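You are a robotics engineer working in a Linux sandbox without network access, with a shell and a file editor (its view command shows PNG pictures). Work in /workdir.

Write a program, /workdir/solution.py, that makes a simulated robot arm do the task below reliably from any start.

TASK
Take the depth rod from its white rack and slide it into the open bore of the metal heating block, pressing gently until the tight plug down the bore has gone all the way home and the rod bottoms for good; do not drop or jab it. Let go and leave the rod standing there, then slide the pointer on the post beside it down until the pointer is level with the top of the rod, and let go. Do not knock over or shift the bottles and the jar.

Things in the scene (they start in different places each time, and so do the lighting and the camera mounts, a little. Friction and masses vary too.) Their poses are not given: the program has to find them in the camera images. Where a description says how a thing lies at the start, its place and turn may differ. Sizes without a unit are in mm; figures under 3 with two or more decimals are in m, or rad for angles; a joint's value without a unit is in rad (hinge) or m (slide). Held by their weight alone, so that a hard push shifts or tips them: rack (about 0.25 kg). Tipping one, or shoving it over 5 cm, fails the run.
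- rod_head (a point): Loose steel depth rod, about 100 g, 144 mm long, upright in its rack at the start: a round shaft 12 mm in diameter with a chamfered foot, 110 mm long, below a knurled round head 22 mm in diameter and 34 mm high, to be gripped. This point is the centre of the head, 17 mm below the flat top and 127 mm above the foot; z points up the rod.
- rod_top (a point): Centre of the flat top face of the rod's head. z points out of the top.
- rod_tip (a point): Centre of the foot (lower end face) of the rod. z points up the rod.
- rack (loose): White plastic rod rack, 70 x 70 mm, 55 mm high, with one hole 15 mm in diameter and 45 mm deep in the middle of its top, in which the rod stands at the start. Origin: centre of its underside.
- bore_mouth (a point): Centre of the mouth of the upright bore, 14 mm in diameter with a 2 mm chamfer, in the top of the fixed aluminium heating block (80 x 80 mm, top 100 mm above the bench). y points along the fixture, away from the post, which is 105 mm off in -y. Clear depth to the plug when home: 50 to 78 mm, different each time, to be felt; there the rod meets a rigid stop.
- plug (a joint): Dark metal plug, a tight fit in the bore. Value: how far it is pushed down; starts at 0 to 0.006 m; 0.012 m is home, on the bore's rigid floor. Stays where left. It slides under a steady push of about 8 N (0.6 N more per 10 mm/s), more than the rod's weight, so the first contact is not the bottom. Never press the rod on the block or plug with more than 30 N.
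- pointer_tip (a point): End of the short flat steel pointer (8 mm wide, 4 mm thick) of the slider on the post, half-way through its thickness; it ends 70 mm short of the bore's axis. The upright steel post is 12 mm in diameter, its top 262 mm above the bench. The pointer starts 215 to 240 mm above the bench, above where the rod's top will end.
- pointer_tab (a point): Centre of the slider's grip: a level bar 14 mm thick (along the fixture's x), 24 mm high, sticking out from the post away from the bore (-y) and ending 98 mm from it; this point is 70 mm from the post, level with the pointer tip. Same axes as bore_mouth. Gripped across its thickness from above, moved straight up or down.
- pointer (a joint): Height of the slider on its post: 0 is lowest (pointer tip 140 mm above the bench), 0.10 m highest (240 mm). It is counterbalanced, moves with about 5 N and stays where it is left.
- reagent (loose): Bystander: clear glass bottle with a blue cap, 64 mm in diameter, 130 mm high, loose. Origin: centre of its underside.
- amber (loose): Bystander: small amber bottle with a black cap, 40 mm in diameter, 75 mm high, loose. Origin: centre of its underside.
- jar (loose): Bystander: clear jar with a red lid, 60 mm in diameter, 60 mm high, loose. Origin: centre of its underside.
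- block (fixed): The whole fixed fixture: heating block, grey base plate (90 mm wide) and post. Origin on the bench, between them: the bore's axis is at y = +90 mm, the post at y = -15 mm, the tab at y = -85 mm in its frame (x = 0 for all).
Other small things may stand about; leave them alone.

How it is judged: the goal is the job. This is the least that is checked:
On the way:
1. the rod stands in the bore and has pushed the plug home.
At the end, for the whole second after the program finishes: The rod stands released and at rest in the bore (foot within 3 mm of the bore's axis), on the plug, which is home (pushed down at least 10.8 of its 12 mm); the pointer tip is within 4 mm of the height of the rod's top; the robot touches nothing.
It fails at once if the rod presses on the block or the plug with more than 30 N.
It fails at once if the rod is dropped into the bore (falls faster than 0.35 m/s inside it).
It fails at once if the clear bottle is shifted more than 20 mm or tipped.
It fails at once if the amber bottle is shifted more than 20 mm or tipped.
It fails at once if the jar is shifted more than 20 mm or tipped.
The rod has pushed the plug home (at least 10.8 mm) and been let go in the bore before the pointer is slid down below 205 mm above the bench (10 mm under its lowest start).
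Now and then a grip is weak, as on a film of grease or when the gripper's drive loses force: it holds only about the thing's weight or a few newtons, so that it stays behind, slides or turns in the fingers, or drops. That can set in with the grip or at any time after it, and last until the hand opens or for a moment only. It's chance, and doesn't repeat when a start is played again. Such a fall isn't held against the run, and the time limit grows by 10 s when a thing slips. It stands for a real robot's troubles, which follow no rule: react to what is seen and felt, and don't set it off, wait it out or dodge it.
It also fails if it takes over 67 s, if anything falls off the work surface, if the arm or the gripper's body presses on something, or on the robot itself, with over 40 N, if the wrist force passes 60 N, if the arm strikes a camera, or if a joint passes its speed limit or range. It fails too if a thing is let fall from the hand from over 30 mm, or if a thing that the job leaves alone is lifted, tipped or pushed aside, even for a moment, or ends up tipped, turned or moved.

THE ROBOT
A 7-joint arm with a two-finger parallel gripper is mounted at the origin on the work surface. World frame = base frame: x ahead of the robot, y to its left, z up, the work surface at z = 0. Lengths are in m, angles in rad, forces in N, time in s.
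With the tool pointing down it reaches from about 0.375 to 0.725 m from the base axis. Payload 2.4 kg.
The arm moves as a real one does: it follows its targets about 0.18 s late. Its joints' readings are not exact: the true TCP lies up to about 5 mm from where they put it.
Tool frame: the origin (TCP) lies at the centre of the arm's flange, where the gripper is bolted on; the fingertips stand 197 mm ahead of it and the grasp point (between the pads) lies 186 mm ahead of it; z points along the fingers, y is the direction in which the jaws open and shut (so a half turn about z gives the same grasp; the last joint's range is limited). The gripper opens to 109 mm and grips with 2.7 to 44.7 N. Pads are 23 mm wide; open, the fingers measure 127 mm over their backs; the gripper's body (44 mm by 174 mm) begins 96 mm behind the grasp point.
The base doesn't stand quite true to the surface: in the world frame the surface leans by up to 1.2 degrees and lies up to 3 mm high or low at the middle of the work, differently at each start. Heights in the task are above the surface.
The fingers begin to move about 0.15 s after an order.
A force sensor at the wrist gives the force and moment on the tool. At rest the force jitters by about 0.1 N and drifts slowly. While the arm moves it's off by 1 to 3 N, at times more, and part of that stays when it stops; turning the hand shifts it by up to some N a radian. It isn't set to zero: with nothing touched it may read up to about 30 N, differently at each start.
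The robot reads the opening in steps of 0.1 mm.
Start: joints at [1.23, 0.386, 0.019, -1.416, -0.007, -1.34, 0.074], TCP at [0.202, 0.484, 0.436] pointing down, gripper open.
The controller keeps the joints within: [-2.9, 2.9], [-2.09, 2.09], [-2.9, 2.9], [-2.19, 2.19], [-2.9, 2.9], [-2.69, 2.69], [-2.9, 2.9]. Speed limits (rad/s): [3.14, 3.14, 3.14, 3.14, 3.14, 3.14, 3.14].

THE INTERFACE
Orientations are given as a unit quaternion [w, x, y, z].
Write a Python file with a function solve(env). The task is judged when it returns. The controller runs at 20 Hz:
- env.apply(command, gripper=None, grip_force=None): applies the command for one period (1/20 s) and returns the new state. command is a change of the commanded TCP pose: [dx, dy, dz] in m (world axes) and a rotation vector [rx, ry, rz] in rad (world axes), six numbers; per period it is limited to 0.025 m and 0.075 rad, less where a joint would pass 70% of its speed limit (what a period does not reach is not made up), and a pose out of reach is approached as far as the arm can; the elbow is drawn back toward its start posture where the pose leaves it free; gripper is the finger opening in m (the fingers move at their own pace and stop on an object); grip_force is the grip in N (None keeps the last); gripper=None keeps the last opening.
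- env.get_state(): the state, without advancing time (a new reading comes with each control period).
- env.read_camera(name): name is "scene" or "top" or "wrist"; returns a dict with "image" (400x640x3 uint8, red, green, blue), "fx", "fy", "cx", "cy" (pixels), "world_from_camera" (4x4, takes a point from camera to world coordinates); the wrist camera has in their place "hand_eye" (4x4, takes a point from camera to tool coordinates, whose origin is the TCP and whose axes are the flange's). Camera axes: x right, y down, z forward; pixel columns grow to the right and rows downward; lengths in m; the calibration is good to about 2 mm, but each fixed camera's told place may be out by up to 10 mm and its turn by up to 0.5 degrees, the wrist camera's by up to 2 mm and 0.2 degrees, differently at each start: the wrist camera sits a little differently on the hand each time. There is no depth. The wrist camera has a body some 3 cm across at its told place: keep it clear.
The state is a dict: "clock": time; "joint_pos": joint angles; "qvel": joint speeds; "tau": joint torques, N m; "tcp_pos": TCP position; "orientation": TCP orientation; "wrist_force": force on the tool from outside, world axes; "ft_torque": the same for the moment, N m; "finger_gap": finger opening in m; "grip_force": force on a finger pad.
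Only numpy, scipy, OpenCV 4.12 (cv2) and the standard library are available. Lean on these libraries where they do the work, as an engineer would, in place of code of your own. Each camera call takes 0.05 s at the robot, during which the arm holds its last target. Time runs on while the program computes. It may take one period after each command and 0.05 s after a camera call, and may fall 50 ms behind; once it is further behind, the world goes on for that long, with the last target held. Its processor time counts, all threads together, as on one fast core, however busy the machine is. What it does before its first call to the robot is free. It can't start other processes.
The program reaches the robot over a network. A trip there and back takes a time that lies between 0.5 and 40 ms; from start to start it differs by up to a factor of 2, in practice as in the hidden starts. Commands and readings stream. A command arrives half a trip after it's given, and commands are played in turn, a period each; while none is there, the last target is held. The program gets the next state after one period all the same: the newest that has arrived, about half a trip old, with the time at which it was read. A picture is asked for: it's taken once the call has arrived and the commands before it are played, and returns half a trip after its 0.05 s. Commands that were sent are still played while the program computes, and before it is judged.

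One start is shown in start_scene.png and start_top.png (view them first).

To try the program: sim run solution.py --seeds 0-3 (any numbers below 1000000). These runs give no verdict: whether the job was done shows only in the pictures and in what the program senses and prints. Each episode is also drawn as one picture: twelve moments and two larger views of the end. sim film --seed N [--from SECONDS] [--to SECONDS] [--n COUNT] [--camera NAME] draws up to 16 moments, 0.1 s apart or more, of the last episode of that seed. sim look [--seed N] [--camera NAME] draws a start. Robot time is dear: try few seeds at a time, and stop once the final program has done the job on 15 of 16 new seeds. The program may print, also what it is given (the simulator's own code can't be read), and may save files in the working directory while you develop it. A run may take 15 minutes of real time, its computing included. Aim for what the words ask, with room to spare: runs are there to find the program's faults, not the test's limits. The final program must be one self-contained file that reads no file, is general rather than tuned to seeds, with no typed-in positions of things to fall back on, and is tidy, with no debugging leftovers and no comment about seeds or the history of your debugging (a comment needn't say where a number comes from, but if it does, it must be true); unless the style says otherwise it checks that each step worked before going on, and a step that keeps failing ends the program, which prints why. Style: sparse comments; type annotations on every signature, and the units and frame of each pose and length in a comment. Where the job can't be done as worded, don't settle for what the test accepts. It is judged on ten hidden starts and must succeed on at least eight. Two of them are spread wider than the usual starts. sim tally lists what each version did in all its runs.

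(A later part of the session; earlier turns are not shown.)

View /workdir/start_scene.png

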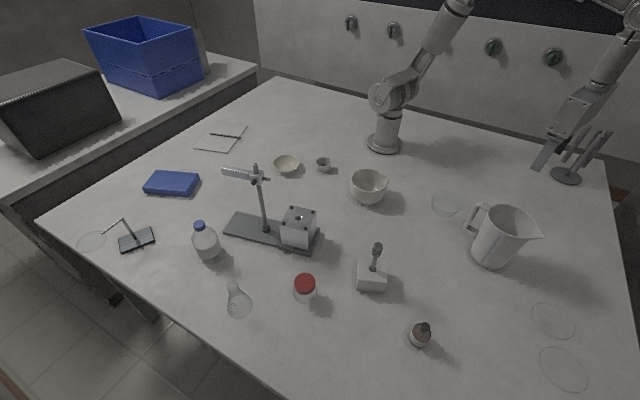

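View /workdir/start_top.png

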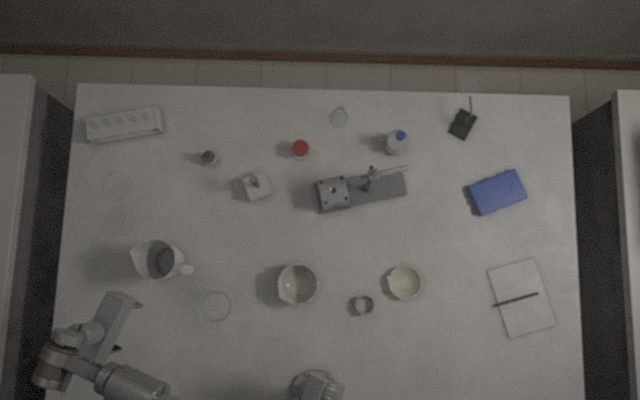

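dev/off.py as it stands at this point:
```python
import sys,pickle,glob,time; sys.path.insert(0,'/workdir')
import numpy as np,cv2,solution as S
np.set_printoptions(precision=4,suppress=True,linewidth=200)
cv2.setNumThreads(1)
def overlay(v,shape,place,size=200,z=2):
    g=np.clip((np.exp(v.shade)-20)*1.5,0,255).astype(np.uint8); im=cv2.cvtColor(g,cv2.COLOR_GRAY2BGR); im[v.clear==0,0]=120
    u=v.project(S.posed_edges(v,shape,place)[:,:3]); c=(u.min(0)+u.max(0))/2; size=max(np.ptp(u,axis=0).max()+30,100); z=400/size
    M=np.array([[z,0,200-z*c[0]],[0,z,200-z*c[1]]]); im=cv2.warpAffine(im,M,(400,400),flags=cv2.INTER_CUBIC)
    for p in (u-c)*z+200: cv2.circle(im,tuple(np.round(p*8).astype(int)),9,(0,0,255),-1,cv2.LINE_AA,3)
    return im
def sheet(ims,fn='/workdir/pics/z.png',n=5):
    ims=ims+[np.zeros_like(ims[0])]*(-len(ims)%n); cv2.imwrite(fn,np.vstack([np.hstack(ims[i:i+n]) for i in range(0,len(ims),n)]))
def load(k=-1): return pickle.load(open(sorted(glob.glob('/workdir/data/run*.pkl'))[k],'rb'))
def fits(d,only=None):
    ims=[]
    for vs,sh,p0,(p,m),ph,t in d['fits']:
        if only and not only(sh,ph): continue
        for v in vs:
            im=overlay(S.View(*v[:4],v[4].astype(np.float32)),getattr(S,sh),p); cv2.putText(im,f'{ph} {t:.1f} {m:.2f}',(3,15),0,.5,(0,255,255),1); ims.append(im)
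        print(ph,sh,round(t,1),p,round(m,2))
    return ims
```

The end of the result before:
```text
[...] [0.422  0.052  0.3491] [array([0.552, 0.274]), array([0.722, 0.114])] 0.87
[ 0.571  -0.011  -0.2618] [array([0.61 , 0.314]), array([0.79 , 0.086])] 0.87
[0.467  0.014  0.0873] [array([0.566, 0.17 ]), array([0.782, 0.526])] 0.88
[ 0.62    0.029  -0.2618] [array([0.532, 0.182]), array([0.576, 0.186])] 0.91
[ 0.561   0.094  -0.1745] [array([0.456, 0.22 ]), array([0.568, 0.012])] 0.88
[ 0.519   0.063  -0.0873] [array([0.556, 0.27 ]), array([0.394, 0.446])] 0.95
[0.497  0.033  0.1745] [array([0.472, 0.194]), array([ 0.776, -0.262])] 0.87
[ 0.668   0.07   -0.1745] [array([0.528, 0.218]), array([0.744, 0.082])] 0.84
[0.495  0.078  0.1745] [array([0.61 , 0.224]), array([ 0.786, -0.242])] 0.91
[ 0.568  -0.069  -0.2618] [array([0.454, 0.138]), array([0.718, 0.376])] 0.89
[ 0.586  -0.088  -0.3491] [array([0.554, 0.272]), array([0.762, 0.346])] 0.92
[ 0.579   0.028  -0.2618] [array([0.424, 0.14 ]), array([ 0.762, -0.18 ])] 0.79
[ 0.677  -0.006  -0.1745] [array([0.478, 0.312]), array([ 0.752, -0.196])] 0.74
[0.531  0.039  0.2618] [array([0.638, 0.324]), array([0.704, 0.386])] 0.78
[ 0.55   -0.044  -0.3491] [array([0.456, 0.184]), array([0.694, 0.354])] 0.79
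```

```bash
cd /workdir; sim run dev/rec.py --seeds 0-0; cd dev; python3 -c "
from off import *
sheet(fits(load()))"
```

View /workdir/pics/z.png

```text
seed 0: ran (46.12 s, 0.82 s of it while the program computed)
  peaks (forces smoothed over 0.04 s; joint_speed as a share of its limit): {'wrist_N': 15.1, 'joint_speed': 0.3}
  printed:
    depth 0.0713534769571623 [-0.0021 -0.0017  0.0195  0.0052 -0.0076  0.      0.    ] [-0.0023 -0.0019  0.0185  0.0006  0.0386  0.      0.    ]
    measure [-0.0002  0.0004  0.075 ] [ 0.6004  0.0496  0.1001  0.0085  0.008  -0.3436  0.1404] 0.6965174129353234 0.868421052631579
    measure [-0.0004  0.0003  0.0751] [ 0.6004  0.0493  0.0994  0.0087  0.0086 -0.3439  0.0738] 0.7213930348258707 0.8552631578947368
    done: the pointer is -1.2 mm from the rod's top
    survey_fixture@0.0 seat_rod@6.1 take_rod@6.1 find_racked_rod@6.1 grip_rod@9.5 carry_to_bore@13.1 press@18.9 relax@28.7 let_go@29.8 measure@30.4 slide_pointer@34.5 let_go@40.1 measure@40.8
    match bloc:0.92 fixt:0.70 rack:0.69 head:0.42 head:0.42 rod_:0.56 bloc:0.88 rod_:0.51 bloc:0.68 rod_:0.54 bloc:0.67 head:0.42 fixt:0.70 head:0.87 fixt:0.72 head:0.86
    /workdir/data/run1799218144742.pkl
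seed 0 drawn, picture: /workdir/pics/film_20_0.png
1 run
survey_fixture block_shape 6.1 [ 0.6004  0.0494  0.1001  0.      0.     -0.3422  0.128 ] 0.92
survey_fixture fixture_shape 6.1 [ 0.6004  0.0494  0.0999  0.0087  0.0074 -0.3435  0.1406] 0.7
find_racked_rod racked_rod_shape 9.5 [ 0.6011  0.2955  0.1558  0.0064  0.0111 -0.3435  0.    ] 0.69
grip_rod head_shape 12.0 [-0.0003 -0.0013  0.0214 -0.0089  0.0699  0.      0.    ] 0.42
take_rod head_shape 13.1 [-0.0003 -0.0012  0.0213 -0.0138  0.0688  0.      0.    ] 0.42
carry_to_bore rod_shape 16.9 [-0.0008 -0.0009  0.0215 -0.0025  0.0104  0.      0.    ] 0.56
carry_to_bore block_shape 16.9 [ 0.6001  0.0496  0.0999  0.0087  0.0074 -0.3435  0.1406] 0.88
carry_to_bore rod_shape 18.2 [-0.0014 -0.0014  0.0206  0.0034 -0.0055  0.      0.    ] 0.51
carry_to_bore block_shape 18.2 [ 0.6001  0.0495  0.0999  0.0087  0.0074 -0.3435  0.1406] 0.68
carry_to_bore rod_shape 18.9 [-0.0021 -0.0017  0.0195  0.0052 -0.0076  0.      0.    ] 0.54
carry_to_bore block_shape 18.9 [ 0.6001  0.0494  0.0999  0.0087  0.0074 -0.3435  0.1406] 0.67
seat_rod head_shape 29.8 [-0.0023 -0.0019  0.0185  0.0006  0.0386  0.      0.    ] 0.42
measure fixture_shape 34.5 [ 0.6004  0.0496  0.1001  0.0085  0.008  -0.3436  0.1404] 0.7
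measure head_shape 34.5 [ 0.601   0.0495  0.1751  0.0087  0.004  -0.3436  0.    ] 0.87
measure fixture_shape 44.7 [ 0.6004  0.0493  0.0994  0.0087  0.0086 -0.3439  0.0738] 0.72
measure head_shape 44.7 [ 0.6008  0.0491  0.1745  0.0103  0.0023 -0.3439  0.    ] 0.86
```

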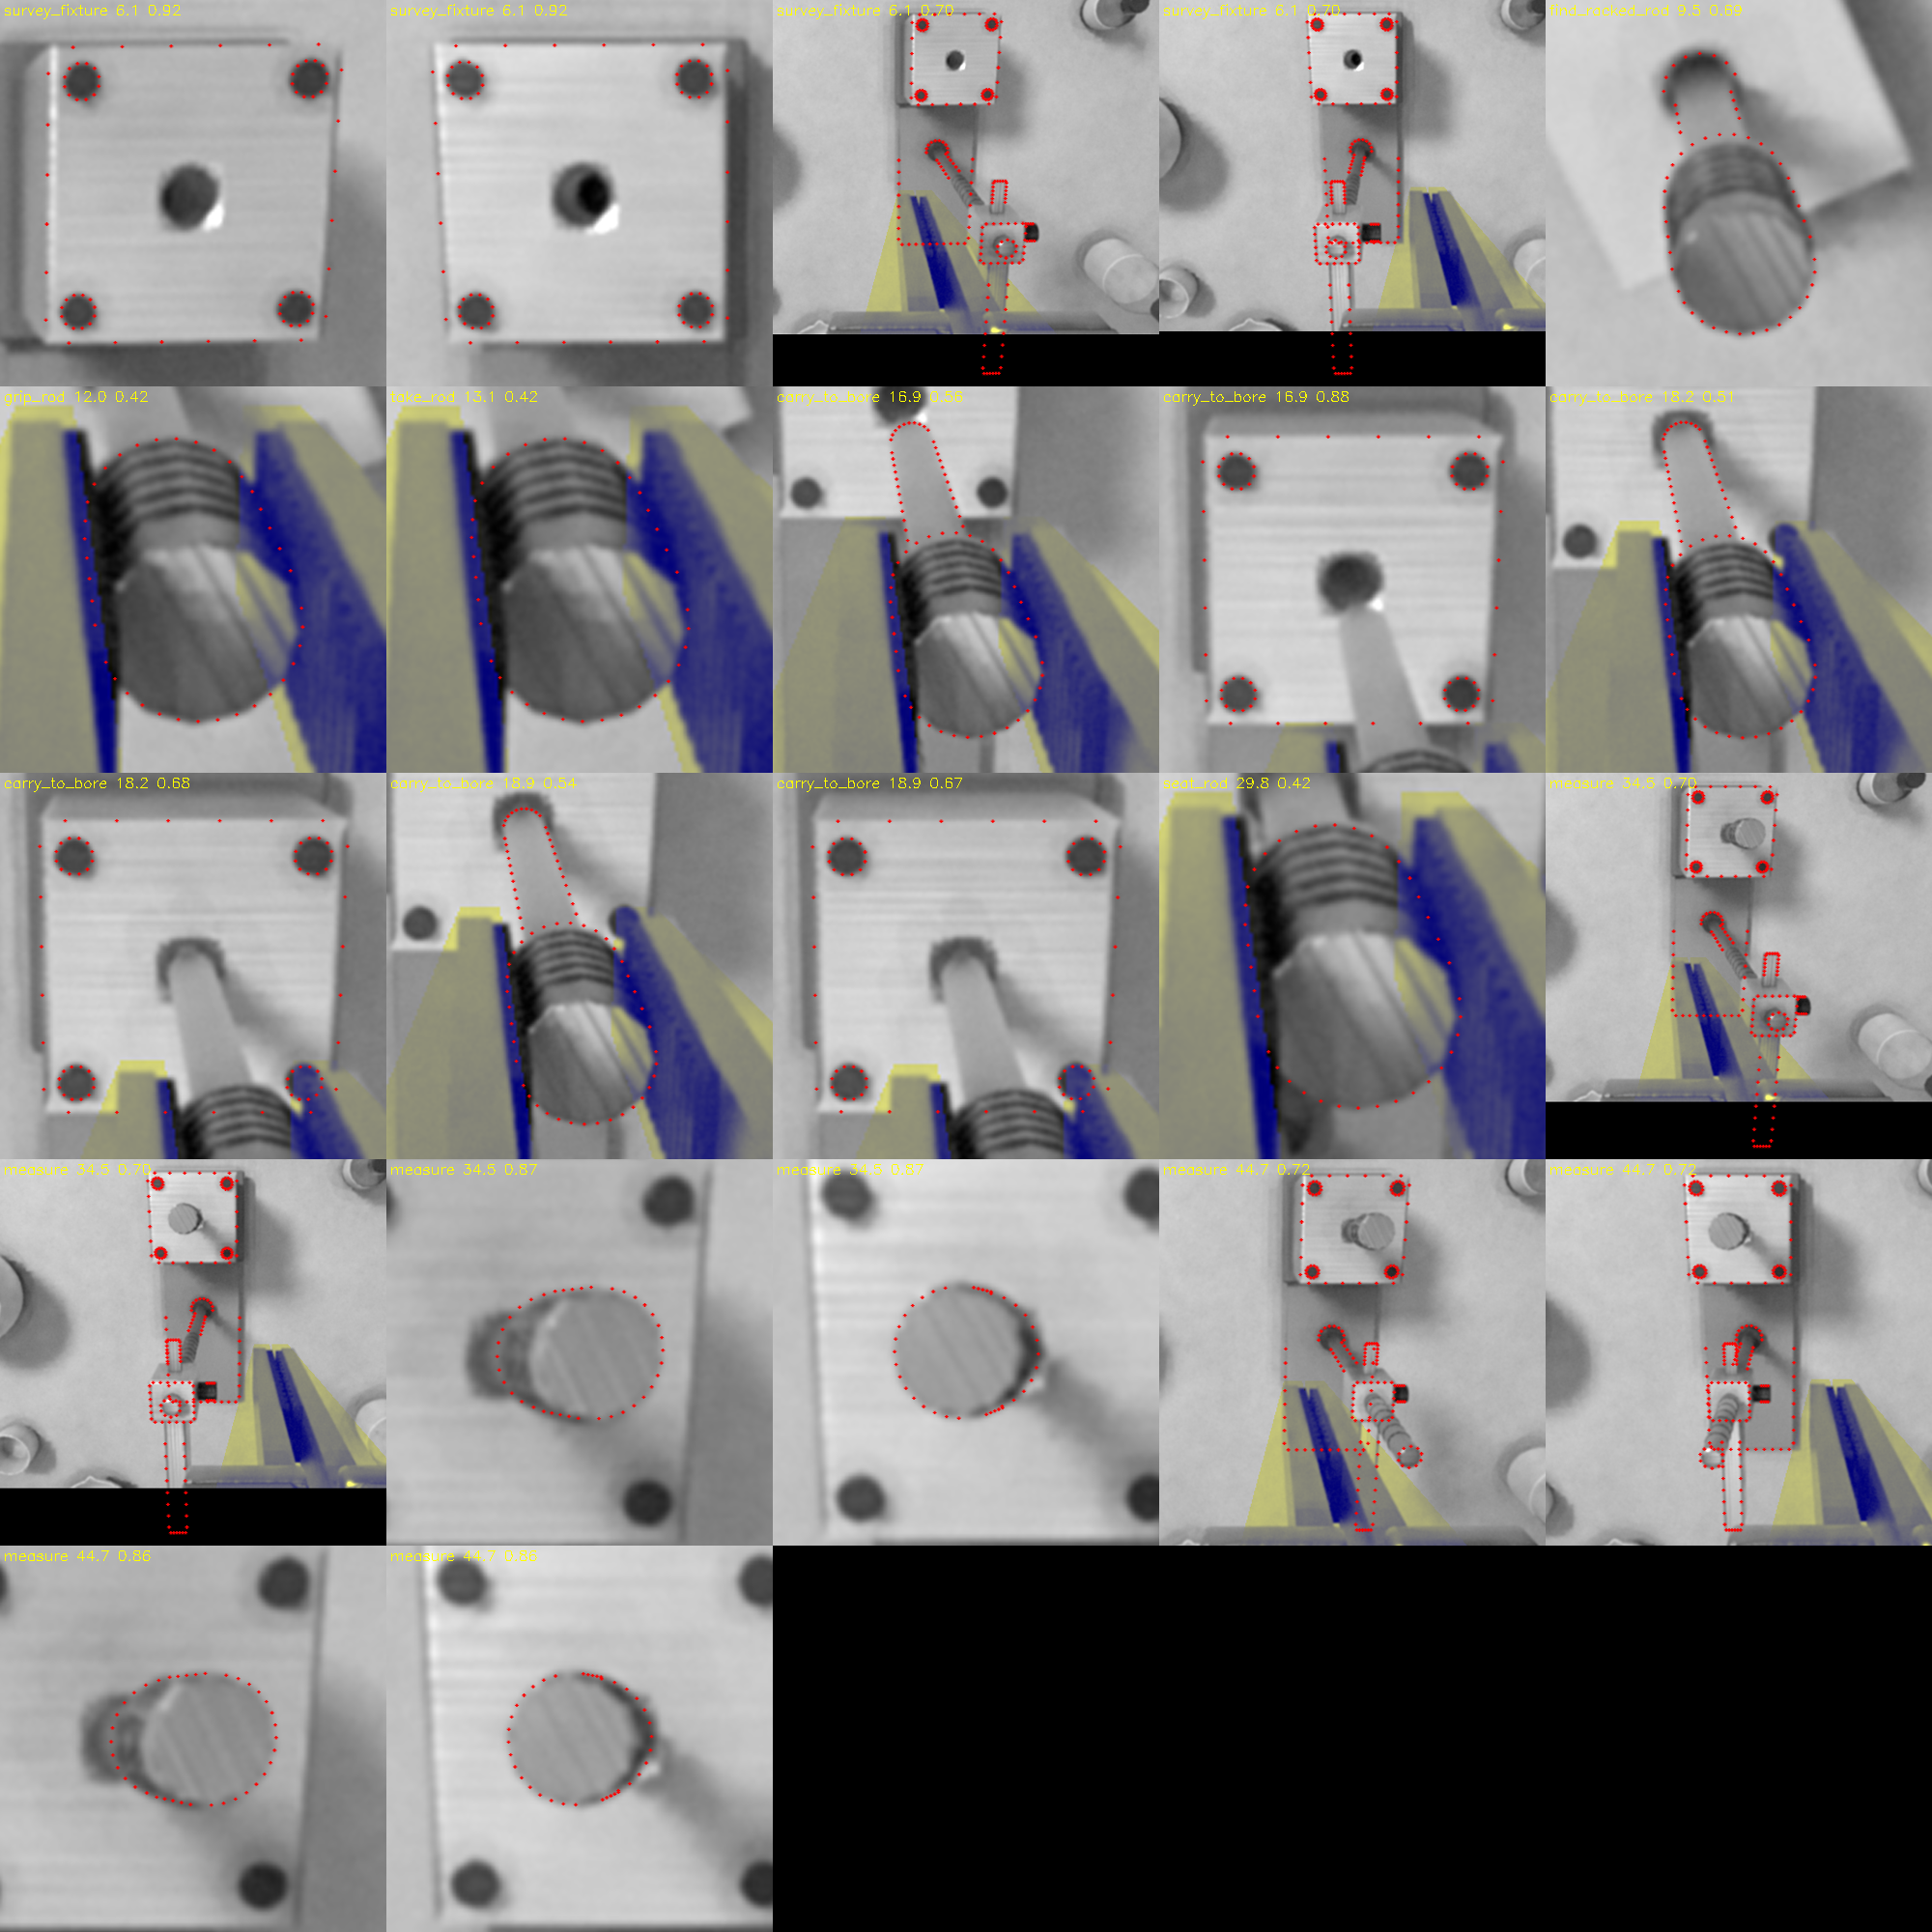

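```bash
cd /workdir/dev; cat > tr.py <<'E'
from off import *
from scipy.spatial.transform import Rotation as Ro
def trace(d,phases,every=2):
    np.set_printoptions(precision=2,suppress=True,linewidth=200)
    cum=np.zeros(3); last=None
    for i,(c,g,s,ph) in enumerate(d['log']):
        cum+=c[:3]
        if ph in phases:
            if last not in phases: f0=s['wrist_force']; t0=s['ft_torque']; c0=cum.copy(); p0=s['tcp_pos']
            if i%every==0: print(ph[:6],f"{s['clock']:.2f}",(cum-c0)*1000,(s['tcp_pos']-p0)*1000,s['wrist_force']-f0,s['ft_torque']-t0,f"{s['finger_gap']*1000:.1f} {s['grip_force']:.1f}")
        last=ph
if __name__=='__main__': trace(load(int(sys.argv[1])),sys.argv[2].split(','),int(sys.argv[3]))
E
python3 tr.py -1 grip_rod,take_rod 3;python3 tr.py -1 press,relax,let_go,slide_pointer 3
```

View /workdir/pics/film_20_0.png

```text
grip_r 9.55 [0. 0. 0.] [0. 0. 0.] [0. 0. 0.] [0. 0. 0.] 70.0 0.0
grip_r 9.70 [-1.18 -6.19 -9.69] [-0.2  -0.33 -0.83] [ 0.09 -0.01  0.24] [-0.   -0.02  0.01] 69.5 0.0
grip_r 9.85 [ -2.82 -14.84 -23.22] [-1.23 -3.99 -7.72] [0.03 0.34 0.74] [ 0.02 -0.02 -0.  ] 53.1 0.0
grip_r 10.00 [ -3.57 -18.82 -29.44] [ -2.43 -11.75 -19.38] [-0.06  0.65 -0.64] [-0.   -0.01 -0.01] 50.1 0.0
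grip_r 10.15 [ -3.6  -18.78 -33.73] [ -3.61 -17.63 -27.58] [ 0.2   0.61 -0.6 ] [-0.01 -0.01 -0.  ] 50.0 0.0
grip_r 10.30 [ -3.69 -18.69 -44.98] [ -3.78 -18.99 -32.39] [ 0.17 -0.37  0.33] [-0.01 -0.02 -0.  ] 50.0 0.0
grip_r 10.45 [ -3.79 -18.56 -58.89] [ -4.22 -19.28 -39.35] [-0.18  0.57  0.04] [-0.   -0.01 -0.  ] 50.0 0.0
grip_r 10.60 [ -3.87 -18.47 -70.14] [ -3.98 -19.55 -52.96] [ 0.55 -0.3   0.23] [-0.01 -0.01 -0.  ] 50.0 0.0
grip_r 10.75 [ -3.9  -18.43 -74.43] [ -3.73 -19.69 -65.88] [-0.31 -0.55  0.34] [ 0. -0.  0.] 50.0 0.0
grip_r 10.90 [ -3.9  -18.43 -74.43] [ -3.88 -19.26 -72.88] [ 0.31 -0.01 -0.16] [ 0. -0. -0.] 50.0 0.0
grip_r 11.05 [ -3.9  -18.43 -74.43] [ -3.99 -18.91 -74.6 ] [ 0.26  0.18 -0.2 ] [ 0.   -0.01 -0.  ] 50.0 0.0
grip_r 11.20 [ -3.9  -18.43 -74.43] [ -4.05 -18.79 -74.96] [-0.04  0.11 -0.26] [ 0.  0. -0.] 50.0 0.0
grip_r 11.35 [ -3.9  -18.43 -74.43] [ -4.07 -18.8  -75.08] [-0.18  0.05 -0.31] [ 0.01 -0.    0.  ] 50.0 0.0
grip_r 11.50 [ -3.9  -18.43 -74.43] [ -4.09 -18.81 -75.13] [-0.23  0.15 -0.43] [-0. -0. -0.] 50.0 0.0
grip_r 11.65 [ -3.9  -18.43 -74.43] [ -4.07 -18.87 -75.13] [-0.16  0.25 -0.08] [ 0.   -0.01 -0.01] 38.8 0.0
grip_r 11.80 [ -3.9  -18.43 -74.43] [ -4.2  -18.65 -75.16] [0.   0.2  0.08] [ 0.01 -0.02 -0.  ] 21.2 40.0
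take_r 12.03 [ -3.9  -18.43 -74.14] [ -4.23 -18.46 -75.17] [ 0.16 -0.16  0.09] [-0.02 -0.02 -0.01] 21.2 40.0
take_r 12.18 [ -3.87 -18.47 -70.11] [ -4.24 -18.39 -75.17] [0.19 0.03 0.27] [-0.05 -0.04 -0.  ] 21.2 40.0
take_r 12.33 [ -3.82 -18.53 -63.23] [ -4.61 -18.11 -74.8 ] [ 0.1   0.51 -1.19] [ 0.    0.01 -0.01] 21.2 40.0
take_r 12.48 [ -3.78 -18.59 -56.95] [ -4.28 -18.04 -69.8 ] [-0.2   0.6  -1.06] [ 0.01 -0.02 -0.  ] 21.2 40.0
take_r 12.63 [ -3.76 -18.61 -54.43] [ -3.96 -18.45 -61.7 ] [-0.43  0.43 -0.61] [-0.   -0.01 -0.01] 21.2 40.0
take_r 12.78 [ -3.76 -18.61 -54.43] [ -3.93 -18.73 -56.99] [-0.19  0.33 -0.89] [ 0.01 -0.02 -0.01] 21.2 40.0
take_r 12.93 [ -3.76 -18.61 -54.43] [ -3.95 -18.84 -55.72] [-0.03  0.15 -1.2 ] [ 0.   -0.01 -0.  ] 21.2 40.0
press 18.97 [0. 0. 0.] [-0.02  0.02  0.01] [-0.16  0.07  0.09] [-0.01 -0.   -0.  ] 21.2 40.0
press 19.12 [-0.   0.  -0.4] [-0.04  0.01  0.02] [ 0.18 -0.09  0.27] [ 0.    0.   -0.01] 21.2 40.0
press 19.27 [-0.01  0.01 -1.6 ] [-0.03 -0.01 -0.02] [-0.01 -0.11  0.08] [-0.   -0.01 -0.  ] 21.2 40.0
press 19.42 [-0.02  0.02 -2.8 ] [ 0.4   0.05 -0.31] [ 0.03 -0.27  0.15] [-0.01 -0.   -0.  ] 21.2 40.0
press 19.57 [-0.03  0.03 -4.  ] [ 0.66  0.11 -1.05] [ 0.29 -0.26  0.39] [ 0.   -0.    0.01] 21.2 40.0
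press 19.72 [-0.04  0.05 -5.2 ] [ 0.41  0.12 -2.71] [-0.14 -0.1   0.61] [ 0.   -0.01 -0.  ] 21.2 40.0
press 19.87 [-0.05  0.06 -6.4 ] [ 0.27  0.11 -4.14] [-0.09 -0.59  0.18] [-0.    0.   -0.01] 21.2 40.0
press 20.02 [-0.06  0.07 -7.6 ] [ 0.2   0.14 -5.45] [0.06 0.08 0.12] [-0.   -0.   -0.01] 21.2 40.0
press 20.17 [-0.06  0.08 -8.8 ] [ 0.17  0.16 -6.7 ] [ 0.08 -0.15  0.46] [0. 0. 0.] 21.2 40.0
press 20.32 [ -0.07   0.09 -10.  ] [ 0.15  0.1  -7.92] [ 0.25 -0.17  0.4 ] [-0.01 -0.01  0.  ] 21.2 40.0
press 20.47 [ -0.08   0.1  -11.2 ] [ 0.13  0.02 -9.12] [ 0.08 -0.39  0.23] [ 0. -0.  0.] 21.2 40.0
press 20.62 [ -0.09   0.11 -12.4 ] [  0.12   0.04 -10.33] [ 0.44 -0.1   0.05] [ 0.   -0.01 -0.01] 21.2 40.0
press 20.77 [ -0.1    0.12 -13.6 ] [  0.1    0.14 -11.52] [-0.01 -0.02  0.28] [ 0.   -0.01 -0.01] 21.2 40.0
press 20.92 [ -0.11   0.13 -15.11] [  0.1    0.15 -12.75] [-0.28 -0.09  0.04] [-0.   -0.   -0.01] 21.2 40.0
press 21.07 [ -0.12   0.15 -16.63] [  0.09   0.14 -14.14] [ 0.13 -0.22  0.29] [-0.    0.01 -0.  ] 21.2 40.0
press 21.22 [ -0.13   0.16 -18.14] [  0.08   0.13 -15.65] [ 0.53 -0.32  0.64] [-0.   -0.01 -0.  ] 21.2 40.0
press 21.37 [ -0.14   0.17 -19.64] [  0.07   0.15 -17.16] [-0.07  0.07  0.54] [ 0.01  0.   -0.  ] 21.2 40.0
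press 21.52 [ -0.16   0.18 -21.14] [  0.05   0.19 -18.66] [-0.06 -0.03  0.39] [ 0.01 -0.   -0.01] 21.2 40.0
press 21.67 [ -0.17   0.2  -22.66] [  0.04   0.21 -20.16] [ 0.22  0.22 -0.12] [ 0.   -0.01 -0.01] 21.2 40.0
press 21.82 [ -0.18   0.21 -24.18] [  0.02   0.23 -21.68] [0.52 0.23 0.27] [-0.  0. -0.] 21.2 40.0
press 21.97 [ -0.19   0.22 -25.66] [  0.01   0.25 -23.2 ] [0.02 0.08 0.47] [ 0.01 -0.01  0.  ] 21.2 40.0
press 22.12 [ -0.2    0.24 -27.15] [ -0.     0.26 -24.69] [ 0.26 -0.24  0.32] [ 0. -0. -0.] 21.2 40.0
press 22.27 [ -0.21   0.25 -28.66] [ -0.01   0.27 -26.18] [0.05 0.11 0.53] [ 0. -0. -0.] 21.2 40.0
press 22.42 [ -0.22   0.26 -30.15] [ -0.02   0.28 -27.69] [-0.01  0.05  0.27] [ 0.   -0.01 -0.01] 21.2 40.0
press 22.57 [ -0.23   0.28 -31.66] [ -0.03   0.3  -29.18] [ 0.15 -0.17  0.48] [-0.   -0.01  0.  ] 21.2 40.0
press 22.72 [ -0.24   0.29 -33.16] [ -0.05   0.32 -30.69] [ 0.15 -0.25  0.31] [-0.    0.   -0.01] 21.2 40.0
press 22.87 [ -0.26   0.3  -34.67] [ -0.06   0.33 -32.19] [0.65 0.46 0.26] [ 0.01 -0.   -0.  ] 21.2 40.0
press 23.02 [ -0.27   0.32 -36.18] [ -0.07   0.34 -33.69] [-0.14  0.01  0.59] [-0.   -0.01  0.  ] 21.2 40.0
press 23.17 [ -0.28   0.33 -37.67] [ -0.08   0.35 -35.2 ] [-0.07 -0.05  0.21] [-0. -0. -0.] 21.2 40.0
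press 23.32 [ -0.29   0.34 -39.18] [ -0.09   0.37 -36.7 ] [0.05 0.07 0.27] [0.01 0.   0.  ] 21.2 40.0
press 23.47 [ -0.3    0.35 -40.68] [ -0.1    0.38 -38.2 ] [-0.04 -0.34  0.25] [ 0. -0. -0.] 21.2 40.0
press 23.62 [ -0.31   0.37 -42.19] [ -0.11   0.39 -39.71] [ 0.08 -0.19  0.12] [-0.01 -0.   -0.  ] 21.2 40.0
press 23.77 [ -0.32   0.38 -43.7 ] [ -0.12   0.41 -41.22] [-0.06 -0.01  0.46] [-0.01  0.    0.01] 21.2 40.0
press 23.92 [ -0.33   0.39 -45.21] [ -0.13   0.42 -42.73] [ 0.13 -0.4   0.07] [-0.   -0.01  0.  ] 21.2 40.0
press 24.07 [ -0.34   0.41 -46.75] [ -0.14   0.43 -44.24] [-0.17  0.11 -0.13] [-0.01 -0.01 -0.  ] 21.2 40.0
press 24.22 [ -0.36   0.42 -48.27] [ -0.16   0.44 -45.76] [0.43 0.   0.56] [ 0.   -0.01  0.  ] 21.2 40.0
press 24.37 [ -0.37   0.43 -49.77] [ -0.16   0.46 -47.29] [ 0.06 -0.06  0.4 ] [-0.   -0.01 -0.  ] 21.2 40.0
press 24.52 [ -0.38   0.45 -51.26] [ -0.18   0.47 -48.79] [-0.19 -0.39  0.54] [ 0.    0.   -0.01] 21.2 40.0
press 24.67 [ -0.39   0.46 -52.75] [ -0.19   0.48 -50.29] [-0.28  0.19  0.35] [ 0.01  0.   -0.  ] 21.2 40.0
press 24.82 [ -0.4    0.47 -54.26] [ -0.2    0.5  -51.78] [-0.39  0.01  0.14] [ 0.    0.   -0.01] 21.2 40.0
press 24.97 [ -0.41   0.49 -55.78] [ -0.21   0.51 -53.28] [-0.24  0.13  0.41] [ 0. -0.  0.] 21.2 40.0
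press 25.12 [ -0.42   0.5  -57.28] [ -0.22   0.52 -54.8 ] [-0.08 -0.37  0.13] [-0.    0.   -0.01] 21.2 40.0
press 25.27 [ -0.43   0.51 -58.8 ] [ -0.23   0.54 -56.31] [ 0.07 -0.52  0.06] [-0.01  0.    0.01] 21.2 40.0
press 25.42 [ -0.45   0.53 -60.31] [ -0.25   0.54 -57.82] [0.21 0.13 0.23] [-0.01 -0.   -0.01] 21.2 40.0
press 25.57 [ -0.46   0.54 -61.83] [ -0.26   0.56 -59.33] [ 0.23 -0.38 -0.03] [-0. -0. -0.] 21.2 40.0
press 25.72 [ -0.47   0.55 -63.34] [ -0.27   0.58 -60.85] [-0.36  0.18  0.38] [-0.    0.   -0.01] 21.2 40.0
press 25.87 [ -0.48   0.57 -64.83] [ -0.28   0.59 -62.37] [ 0.01 -0.15  0.45] [-0. -0.  0.] 21.2 40.0
press 26.02 [ -0.49   0.58 -66.32] [ -0.29   0.6  -63.86] [-0.03 -0.2   0.63] [-0. -0. -0.] 21.2 40.0
press 26.17 [ -0.5    0.59 -67.79] [ -0.3    0.62 -65.35] [ 0.04 -0.2   0.31] [ 0. -0. -0.] 21.2 40.0
press 26.32 [ -0.51   0.6  -69.3 ] [ -0.31   0.63 -66.83] [-0.01 -0.38  0.08] [-0.01  0.   -0.  ] 21.2 40.0
press 26.47 [ -0.52   0.62 -70.82] [ -0.32   0.64 -68.33] [ 0.24 -0.34  0.34] [-0.01  0.    0.  ] 21.2 40.0
press 26.62 [ -0.53   0.63 -72.33] [ -0.35   0.62 -69.56] [-0.23 -0.18  2.14] [0.01 0.01 0.  ] 21.2 40.0
press 26.77 [ -0.54   0.64 -73.5 ] [ -0.46   0.51 -69.66] [-0.32 -0.28  8.06] [ 0.08  0.13 -0.  ] 21.2 40.0
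press 26.92 [ -0.55   0.65 -74.27] [ -0.5    0.55 -70.5 ] [-0.67  0.03  8.5 ] [0.08 0.21 0.01] 21.2 40.0
press 27.07 [ -0.55   0.65 -75.03] [ -0.5    0.57 -71.43] [-0.39 -0.03  8.4 ] [ 0.08  0.2  -0.  ] 21.2 40.0
press 27.22 [ -0.56   0.66 -75.81] [ -0.51   0.57 -72.23] [-0.59  0.08  8.43] [ 0.09  0.2  -0.01] 21.2 40.0
press 27.37 [ -0.57   0.67 -76.59] [ -0.51   0.58 -73.01] [-0.35  0.07  8.24] [ 0.08  0.2  -0.01] 21.2 40.0
press 27.52 [ -0.57   0.67 -77.36] [ -0.52   0.58 -73.79] [-0.25  0.47  8.75] [ 0.09  0.2  -0.01] 21.2 40.0
press 27.67 [ -0.58   0.68 -78.11] [ -0.52   0.6  -74.57] [-0.77  0.22  8.49] [0.08 0.21 0.  ] 21.2 40.0
press 27.82 [ -0.58   0.69 -78.88] [ -0.53   0.6  -75.33] [-0.47  0.18  8.64] [0.08 0.21 0.  ] 21.2 40.0
press 27.97 [ -0.59   0.69 -79.61] [ -0.52   0.6  -75.87] [-1.05  0.07  9.82] [ 0.1   0.28 -0.  ] 21.2 40.0
press 28.12 [ -0.59   0.7  -80.2 ] [ -0.54   0.61 -76.09] [-1.44  0.34 11.94] [0.13 0.4  0.  ] 21.2 40.0
press 28.27 [ -0.61   0.71 -80.61] [ -0.56   0.61 -76.27] [-1.64  0.52 13.04] [ 0.15  0.5  -0.  ] 21.2 40.0
press 28.42 [ -0.67   0.73 -80.92] [ -0.59   0.62 -76.41] [-2.02  0.56 14.76] [0.16 0.56 0.  ] 21.2 40.0
press 28.57 [ -0.74   0.76 -81.11] [ -0.62   0.64 -76.52] [-1.79  0.28 15.37] [0.17 0.61 0.  ] 21.2 40.0
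press 28.72 [ -0.8    0.78 -81.25] [ -0.65   0.65 -76.61] [-1.81  0.48 16.17] [ 0.18  0.64 -0.  ] 21.2 40.0
relax 28.87 [ -0.86   0.79 -80.28] [ -0.68   0.66 -76.65] [-1.78  0.68 16.5 ] [ 0.17  0.65 -0.01] 21.2 40.0
relax 29.02 [ -0.91   0.81 -79.31] [ -0.68   0.67 -76.65] [-1.58  0.59 16.54] [ 0.17  0.62 -0.  ] 21.2 40.0
relax 29.17 [ -0.93   0.81 -78.34] [ -0.77   0.63 -76.65] [-0.93  0.12 15.61] [ 0.15  0.36 -0.  ] 21.2 40.0
relax 29.32 [ -0.92   0.8  -77.43] [ -0.83   0.6  -76.62] [-0.26  0.23 13.82] [0.11 0.1  0.  ] 21.2 40.0
relax 29.47 [ -0.92   0.79 -76.67] [ -0.82   0.61 -76.57] [ 0.04  0.3  11.12] [ 0.09  0.01 -0.  ] 21.2 40.0
relax 29.62 [ -0.91   0.79 -76.05] [ -0.77   0.63 -76.54] [-0.2   0.21  8.74] [ 0.07  0.   -0.  ] 21.2 40.0
let_go 29.85 [ -0.91   0.78 -75.72] [ -0.76   0.63 -76.49] [0.6  0.34 5.88] [ 0.05 -0.11 -0.  ] 21.2 40.0
let_go 30.00 [ -0.91   0.78 -75.72] [ -0.83   0.65 -76.46] [0.74 0.06 3.25] [ 0.  -0.2 -0. ] 21.9 4.3
let_go 30.15 [ -0.91   0.78 -75.72] [ -1.53   0.66 -76.53] [-0.2  -0.27  1.91] [ 0.   -0.01 -0.01] 39.5 0.0
let_go 30.30 [ -0.91   0.78 -75.72] [ -0.99   0.93 -76.41] [ 0.15 -0.14  1.37] [-0.   -0.01 -0.01] 49.5 0.0
let_go 30.45 [ -0.91   0.78 -75.72] [ -0.76   1.09 -76.18] [ 0.16 -0.16  1.31] [-0. -0. -0.] 50.0 0.0
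slide_ 34.52 [0. 0. 0.] [0. 0. 0.] [0. 0. 0.] [0. 0. 0.] 2.0 0.0
slide_ 34.67 [-10.55  -9.81   0.01] [-0.08 -1.36 -0.3 ] [ 0.24 -0.08  1.06] [-0.02 -0.02  0.01] 2.5 0.0
slide_ 34.82 [-30.67 -28.53   0.01] [-6.98 -8.28 -2.04] [0.01 0.74 0.14] [ 0.   -0.02 -0.  ] 20.2 0.0
slide_ 34.97 [-54.33 -50.55   0.03] [-23.52 -24.23  -1.34] [-0.51 -1.38 -0.65] [-0.01 -0.01  0.  ] 42.1 0.0
slide_ 35.12 [-74.45 -69.27   0.04] [-45.26 -44.99  -0.79] [ 0.19 -1.45 -0.21] [-0.04  0.    0.01] 49.6 0.0
slide_ 35.27 [-85.   -79.08   0.04] [-66.58 -64.81  -0.43] [-0.8  -1.54  0.18] [-0.05  0.02 -0.  ] 50.0 0.0
slide_ 35.42 [-85.78 -79.74  -1.85] [-81.16 -80.41  -0.26] [-1.26 -2.07 -0.36] [-0.14  0.05 -0.  ] 50.0 0.0
slide_ 35.57 [-86.02 -79.6  -11.14] [-85.11 -81.33  -1.8 ] [-0.09 -1.2   0.21] [-0.05  0.01  0.  ] 50.0 0.0
slide_ 35.72 [-86.4  -79.38 -25.82] [-85.83 -80.08  -8.77] [-0.64  0.32 -0.18] [0.   0.02 0.01] 50.0 0.0
slide_ 35.87 [-86.81 -79.15 -41.96] [-86.88 -80.64 -20.17] [-0.32  0.29 -0.12] [-0.01  0.01  0.01] 50.0 0.0
slide_ 36.02 [-87.15 -78.95 -55.22] [-88.02 -81.59 -34.84] [-0.44 -1.07  0.16] [-0.04  0.02 -0.  ] 50.0 0.0
slide_ 36.17 [-87.33 -78.85 -62.07] [-88.18 -81.69 -49.52] [-0.5  -0.39 -0.51] [-0.03  0.01 -0.  ] 50.0 0.0
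slide_ 36.32 [-87.34 -78.84 -62.55] [-88.18 -81.44 -58.78] [-0.27 -0.8  -0.47] [-0.03  0.01  0.  ] 50.0 0.0
slide_ 36.47 [-87.34 -78.84 -62.55] [-88.17 -81.26 -61.76] [-0.47 -0.45 -0.27] [-0.03  0.02  0.  ] 50.0 0.0
slide_ 36.62 [-87.34 -78.84 -62.55] [-88.18 -81.23 -62.37] [-0.63 -0.22 -0.03] [-0.02  0.01  0.01] 50.0 0.0
slide_ 36.77 [-87.33 -77.48 -62.62] [-88.23 -81.23 -62.54] [-0.6  -0.55 -0.18] [-0.02  0.01  0.  ] 50.0 0.0
slide_ 36.92 [-87.33 -77.48 -62.62] [-88.21 -80.63 -62.9 ] [-0.12 -0.18 -0.1 ] [-0.03 -0.    0.  ] 50.0 0.0
slide_ 37.07 [-87.33 -77.48 -62.62] [-88.07 -80.04 -63.08] [-0.25 -0.47 -0.13] [-0.03 -0.    0.  ] 50.0 0.0
slide_ 37.22 [-87.33 -77.48 -62.62] [-88.   -79.82 -63.15] [-0.27 -0.62 -0.06] [-0.03  0.01  0.01] 50.0 0.0
slide_ 37.37 [-87.33 -77.48 -62.62] [-87.94 -79.66 -63.19] [-0.44 -0.49  0.09] [-0.04  0.01 -0.  ] 50.0 0.0
slide_ 37.52 [-87.33 -77.48 -62.62] [-87.9  -79.54 -63.22] [-0.34 -0.68 -0.12] [-0.04 -0.    0.  ] 50.0 0.0
slide_ 37.67 [-87.33 -77.48 -62.62] [-87.85 -79.43 -63.24] [-0.3  -0.67 -0.06] [-0.04  0.    0.  ] 38.8 0.0
slide_ 37.82 [-87.33 -77.48 -62.62] [-87.79 -79.34 -63.27] [-0.39 -0.71 -0.07] [-0.04  0.01  0.01] 17.1 0.0
slide_ 37.97 [-87.33 -77.48 -62.62] [-87.48 -79.42 -63.27] [ 0.1  -1.14 -0.34] [-0.12 -0.16  0.01] 13.9 40.0
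slide_ 38.12 [-87.38 -77.43 -68.62] [-87.52 -79.45 -63.31] [ 1.03 -1.1   1.74] [-0.09 -0.33  0.01] 13.9 40.0
slide_ 38.27 [-87.42 -77.37 -74.62] [-87.94 -79.36 -65.35] [ 1.2  -0.7   5.05] [ 0.03 -0.1   0.  ] 13.9 40.0
slide_ 38.42 [-87.44 -77.33 -80.62] [-88.47 -79.22 -69.27] [ 1.49 -1.27  5.95] [ 0.04  0.06 -0.  ] 13.9 40.1
slide_ 38.57 [-87.45 -77.29 -86.62] [-88.62 -79.2  -74.72] [ 1.47 -0.04  6.04] [0.12 0.12 0.01] 13.9 40.1
slide_ 38.72 [-87.48 -77.23 -92.62] [-88.64 -79.24 -80.71] [1.61 0.28 5.58] [0.2  0.12 0.01] 13.9 40.1
slide_ 38.87 [-87.45 -77.13 -98.62] [-88.65 -79.23 -86.74] [1.08 0.56 5.81] [0.22 0.15 0.  ] 13.9 40.1
slide_ 39.02 [ -87.44  -77.04 -104.62] [-88.64 -79.16 -92.76] [1.31 0.56 5.72] [0.22 0.16 0.01] 13.9 40.0
slide_ 39.17 [ -87.45  -76.95 -110.62] [-88.64 -79.09 -98.76] [0.54 1.07 5.43] [ 0.22  0.15 -0.  ] 13.9 40.0
slide_ 39.32 [ -87.48  -76.87 -116.62] [ -88.64  -79.03 -104.76] [0.88 0.34 5.51] [0.22 0.14 0.01] 13.9 40.0
slide_ 39.47 [ -87.53  -76.81 -122.62] [ -88.65  -78.96 -110.76] [0.35 0.66 5.81] [0.2  0.14 0.  ] 13.9 40.0
slide_ 39.62 [ -87.56  -76.77 -127.68] [ -88.67  -78.89 -116.74] [1.78 0.92 6.31] [0.21 0.14 0.  ] 13.9 40.0
slide_ 39.77 [ -87.54  -76.7  -130.99] [ -88.67  -78.83 -122.12] [0.69 0.21 5.47] [0.19 0.12 0.01] 13.9 40.0
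slide_ 39.92 [ -87.55  -76.69 -132.82] [ -88.68  -78.8  -126.07] [1.3  0.56 5.33] [ 0.2   0.12 -0.  ] 13.9 40.0
slide_ 40.07 [ -87.54  -76.66 -133.62] [ -88.68  -78.77 -128.52] [0.65 0.48 4.64] [0.18 0.12 0.01] 13.9 40.0
let_go 40.22 [ -87.52  -76.65 -133.62] [ -88.67  -78.76 -129.77] [0.71 0.55 4.93] [0.17 0.11 0.01] 13.9 40.0
let_go 40.37 [ -87.52  -76.65 -133.62] [ -89.34  -79.26 -131.93] [-0.48 -0.27 -0.18] [-0.03  0.01 -0.  ] 25.1 0.0
let_go 40.52 [ -87.52  -76.65 -133.62] [ -88.89  -79.29 -133.16] [-0.25 -0.47  0.1 ] [-0.03  0.01  0.  ] 45.9 0.0
let_go 40.67 [ -87.52  -76.65 -133.62] [ -88.47  -79.08 -133.69] [-0.38 -0.17 -0.1 ] [-0.02  0.01  0.  ] 49.9 0.0
```

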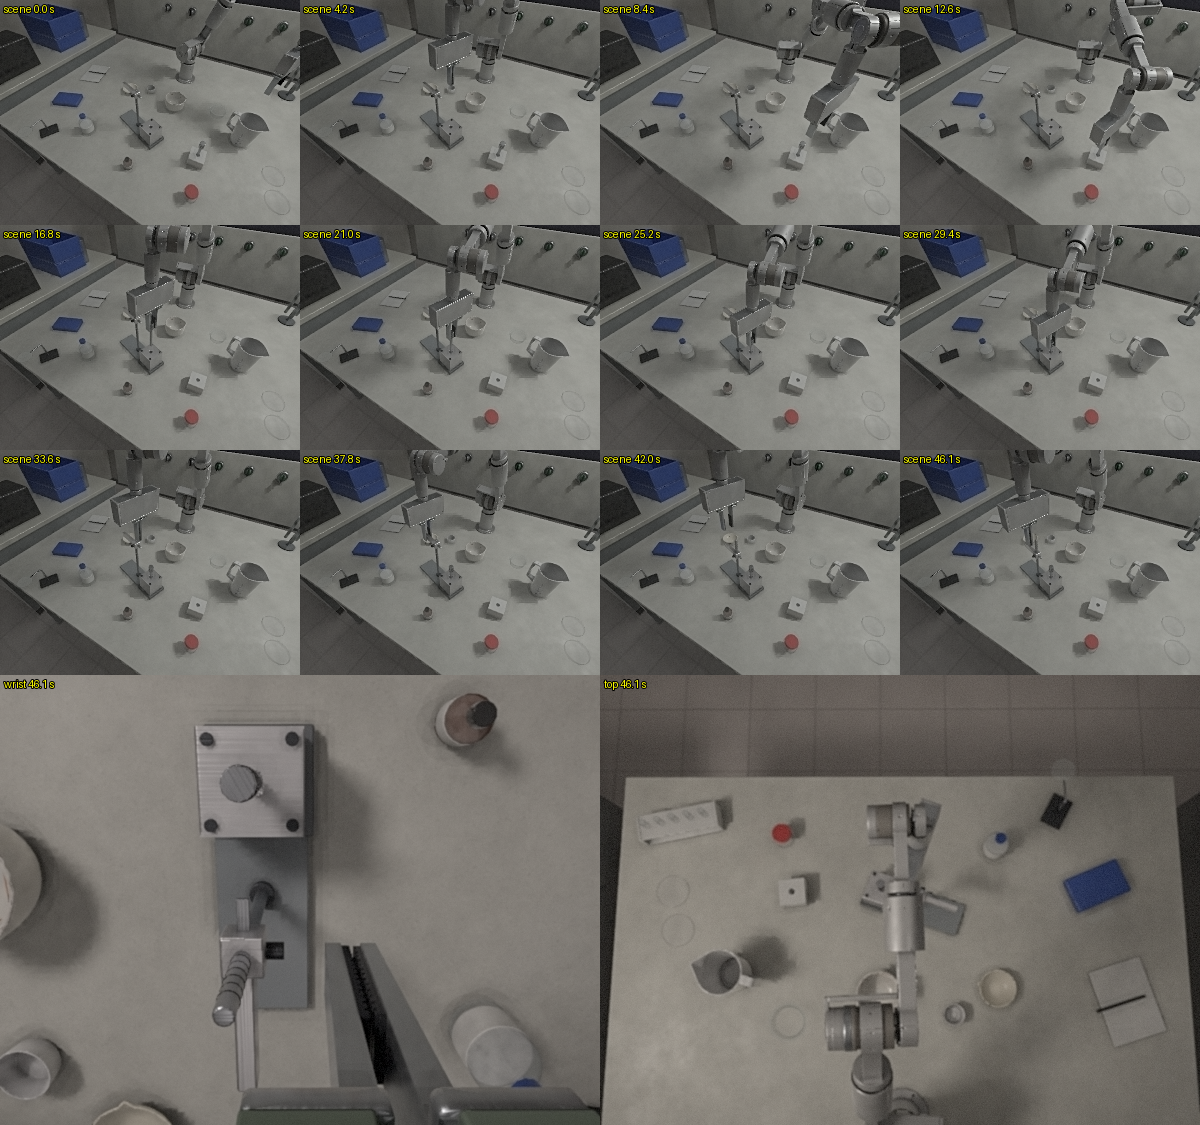

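```bash
cd /workdir/dev; cat > t2.py <<'E'
from off import *
from scipy.spatial.transform import Rotation as Ro
def hv(c,s):
    T=S.shift(*s['tcp_pos']); T[:3,:3]=Ro.from_quat(s['orientation'],scalar_first=True).as_matrix(); return S.make_view(c,T@c['hand_eye'])
for f in sorted(glob.glob('/workdir/data/views*.pkl')):
    d=pickle.load(open(f,'rb')); vs=[hv(*d['V'][i]) for i in range(4)]
    p,sc=S.scan(vs[:1]+vs[2:3],S.racked_rod_shape,np.r_[d['rk'],.154,0,0,0,0],{0:S.around(.02,.001),1:S.around(.02,.001)})
    def shape(eye,sl):
        h=np.arctan2(eye[1],eye[0])
        return np.vstack([S.arc([0,0,0],.0107,24,0,h+np.pi,np.pi*1.0),S.arc([0,0,-.030+sl],.0107,16,1,h,.8*np.pi),S.racked_rod_shape(eye,0)[38:]])
    p,m=S.fit(vs,shape,p,[.005,.005,.005,.03,.03,0,.005]); p,m=S.fit(vs,shape,p,[.005,.005,.005,.03,.03,0,.005]); print(p,m)
    for v in vs:
        r=S.posed_edges(v,shape,p); u,n=S.trace(v,r); dd,w=S.match_edges(v,u,n,r[:,6],2); print('  ',np.median(dd[:24]).round(2),np.median(dd[24:40]).round(2),np.median(dd[40:48]).round(2),np.median(dd[48:]).round(2))
d=load()
ims=[cv2.resize(cv2.convertScaleAbs(c['image'][190:350,280:440,::-1],alpha=1.6),(800,800),interpolation=cv2.INTER_CUBIC) for n,c,s,ph in d['shots'] if ph=='carry_to_bore'][:2]
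sheet(ims,n=2)
E
python3 t2.py
```

View /workdir/pics/z.png

```text
[0.6013 0.2957 0.1574 0.0122 0.0116 0.     0.0006] 0.8035714285714286
   0.04 0.13 0.61 -0.08
   0.25 0.2 -1.17 0.05
   -0.04 -0.16 1.98 -0.2
   -0.4 0.14 2.25 0.21
[0.5603 0.273  0.1545 0.0008 0.0292 0.     0.0013] 0.8303571428571429
   0.18 -0.01 1.75 -0.09
   0.43 0.25 -2.0 -0.25
   -0.25 0.01 1.21 -0.08
   -0.02 -0.08 1.0 0.34
[0.4549 0.1286 0.1534 0.0088 0.0227 0.     0.0005] 0.8035714285714286
   -0.02 0.02 0.87 -0.08
   0.27 0.55 0.25 -0.08
   -0.05 -0.22 2.0 -0.22
   0.03 0.11 1.5 0.15
```

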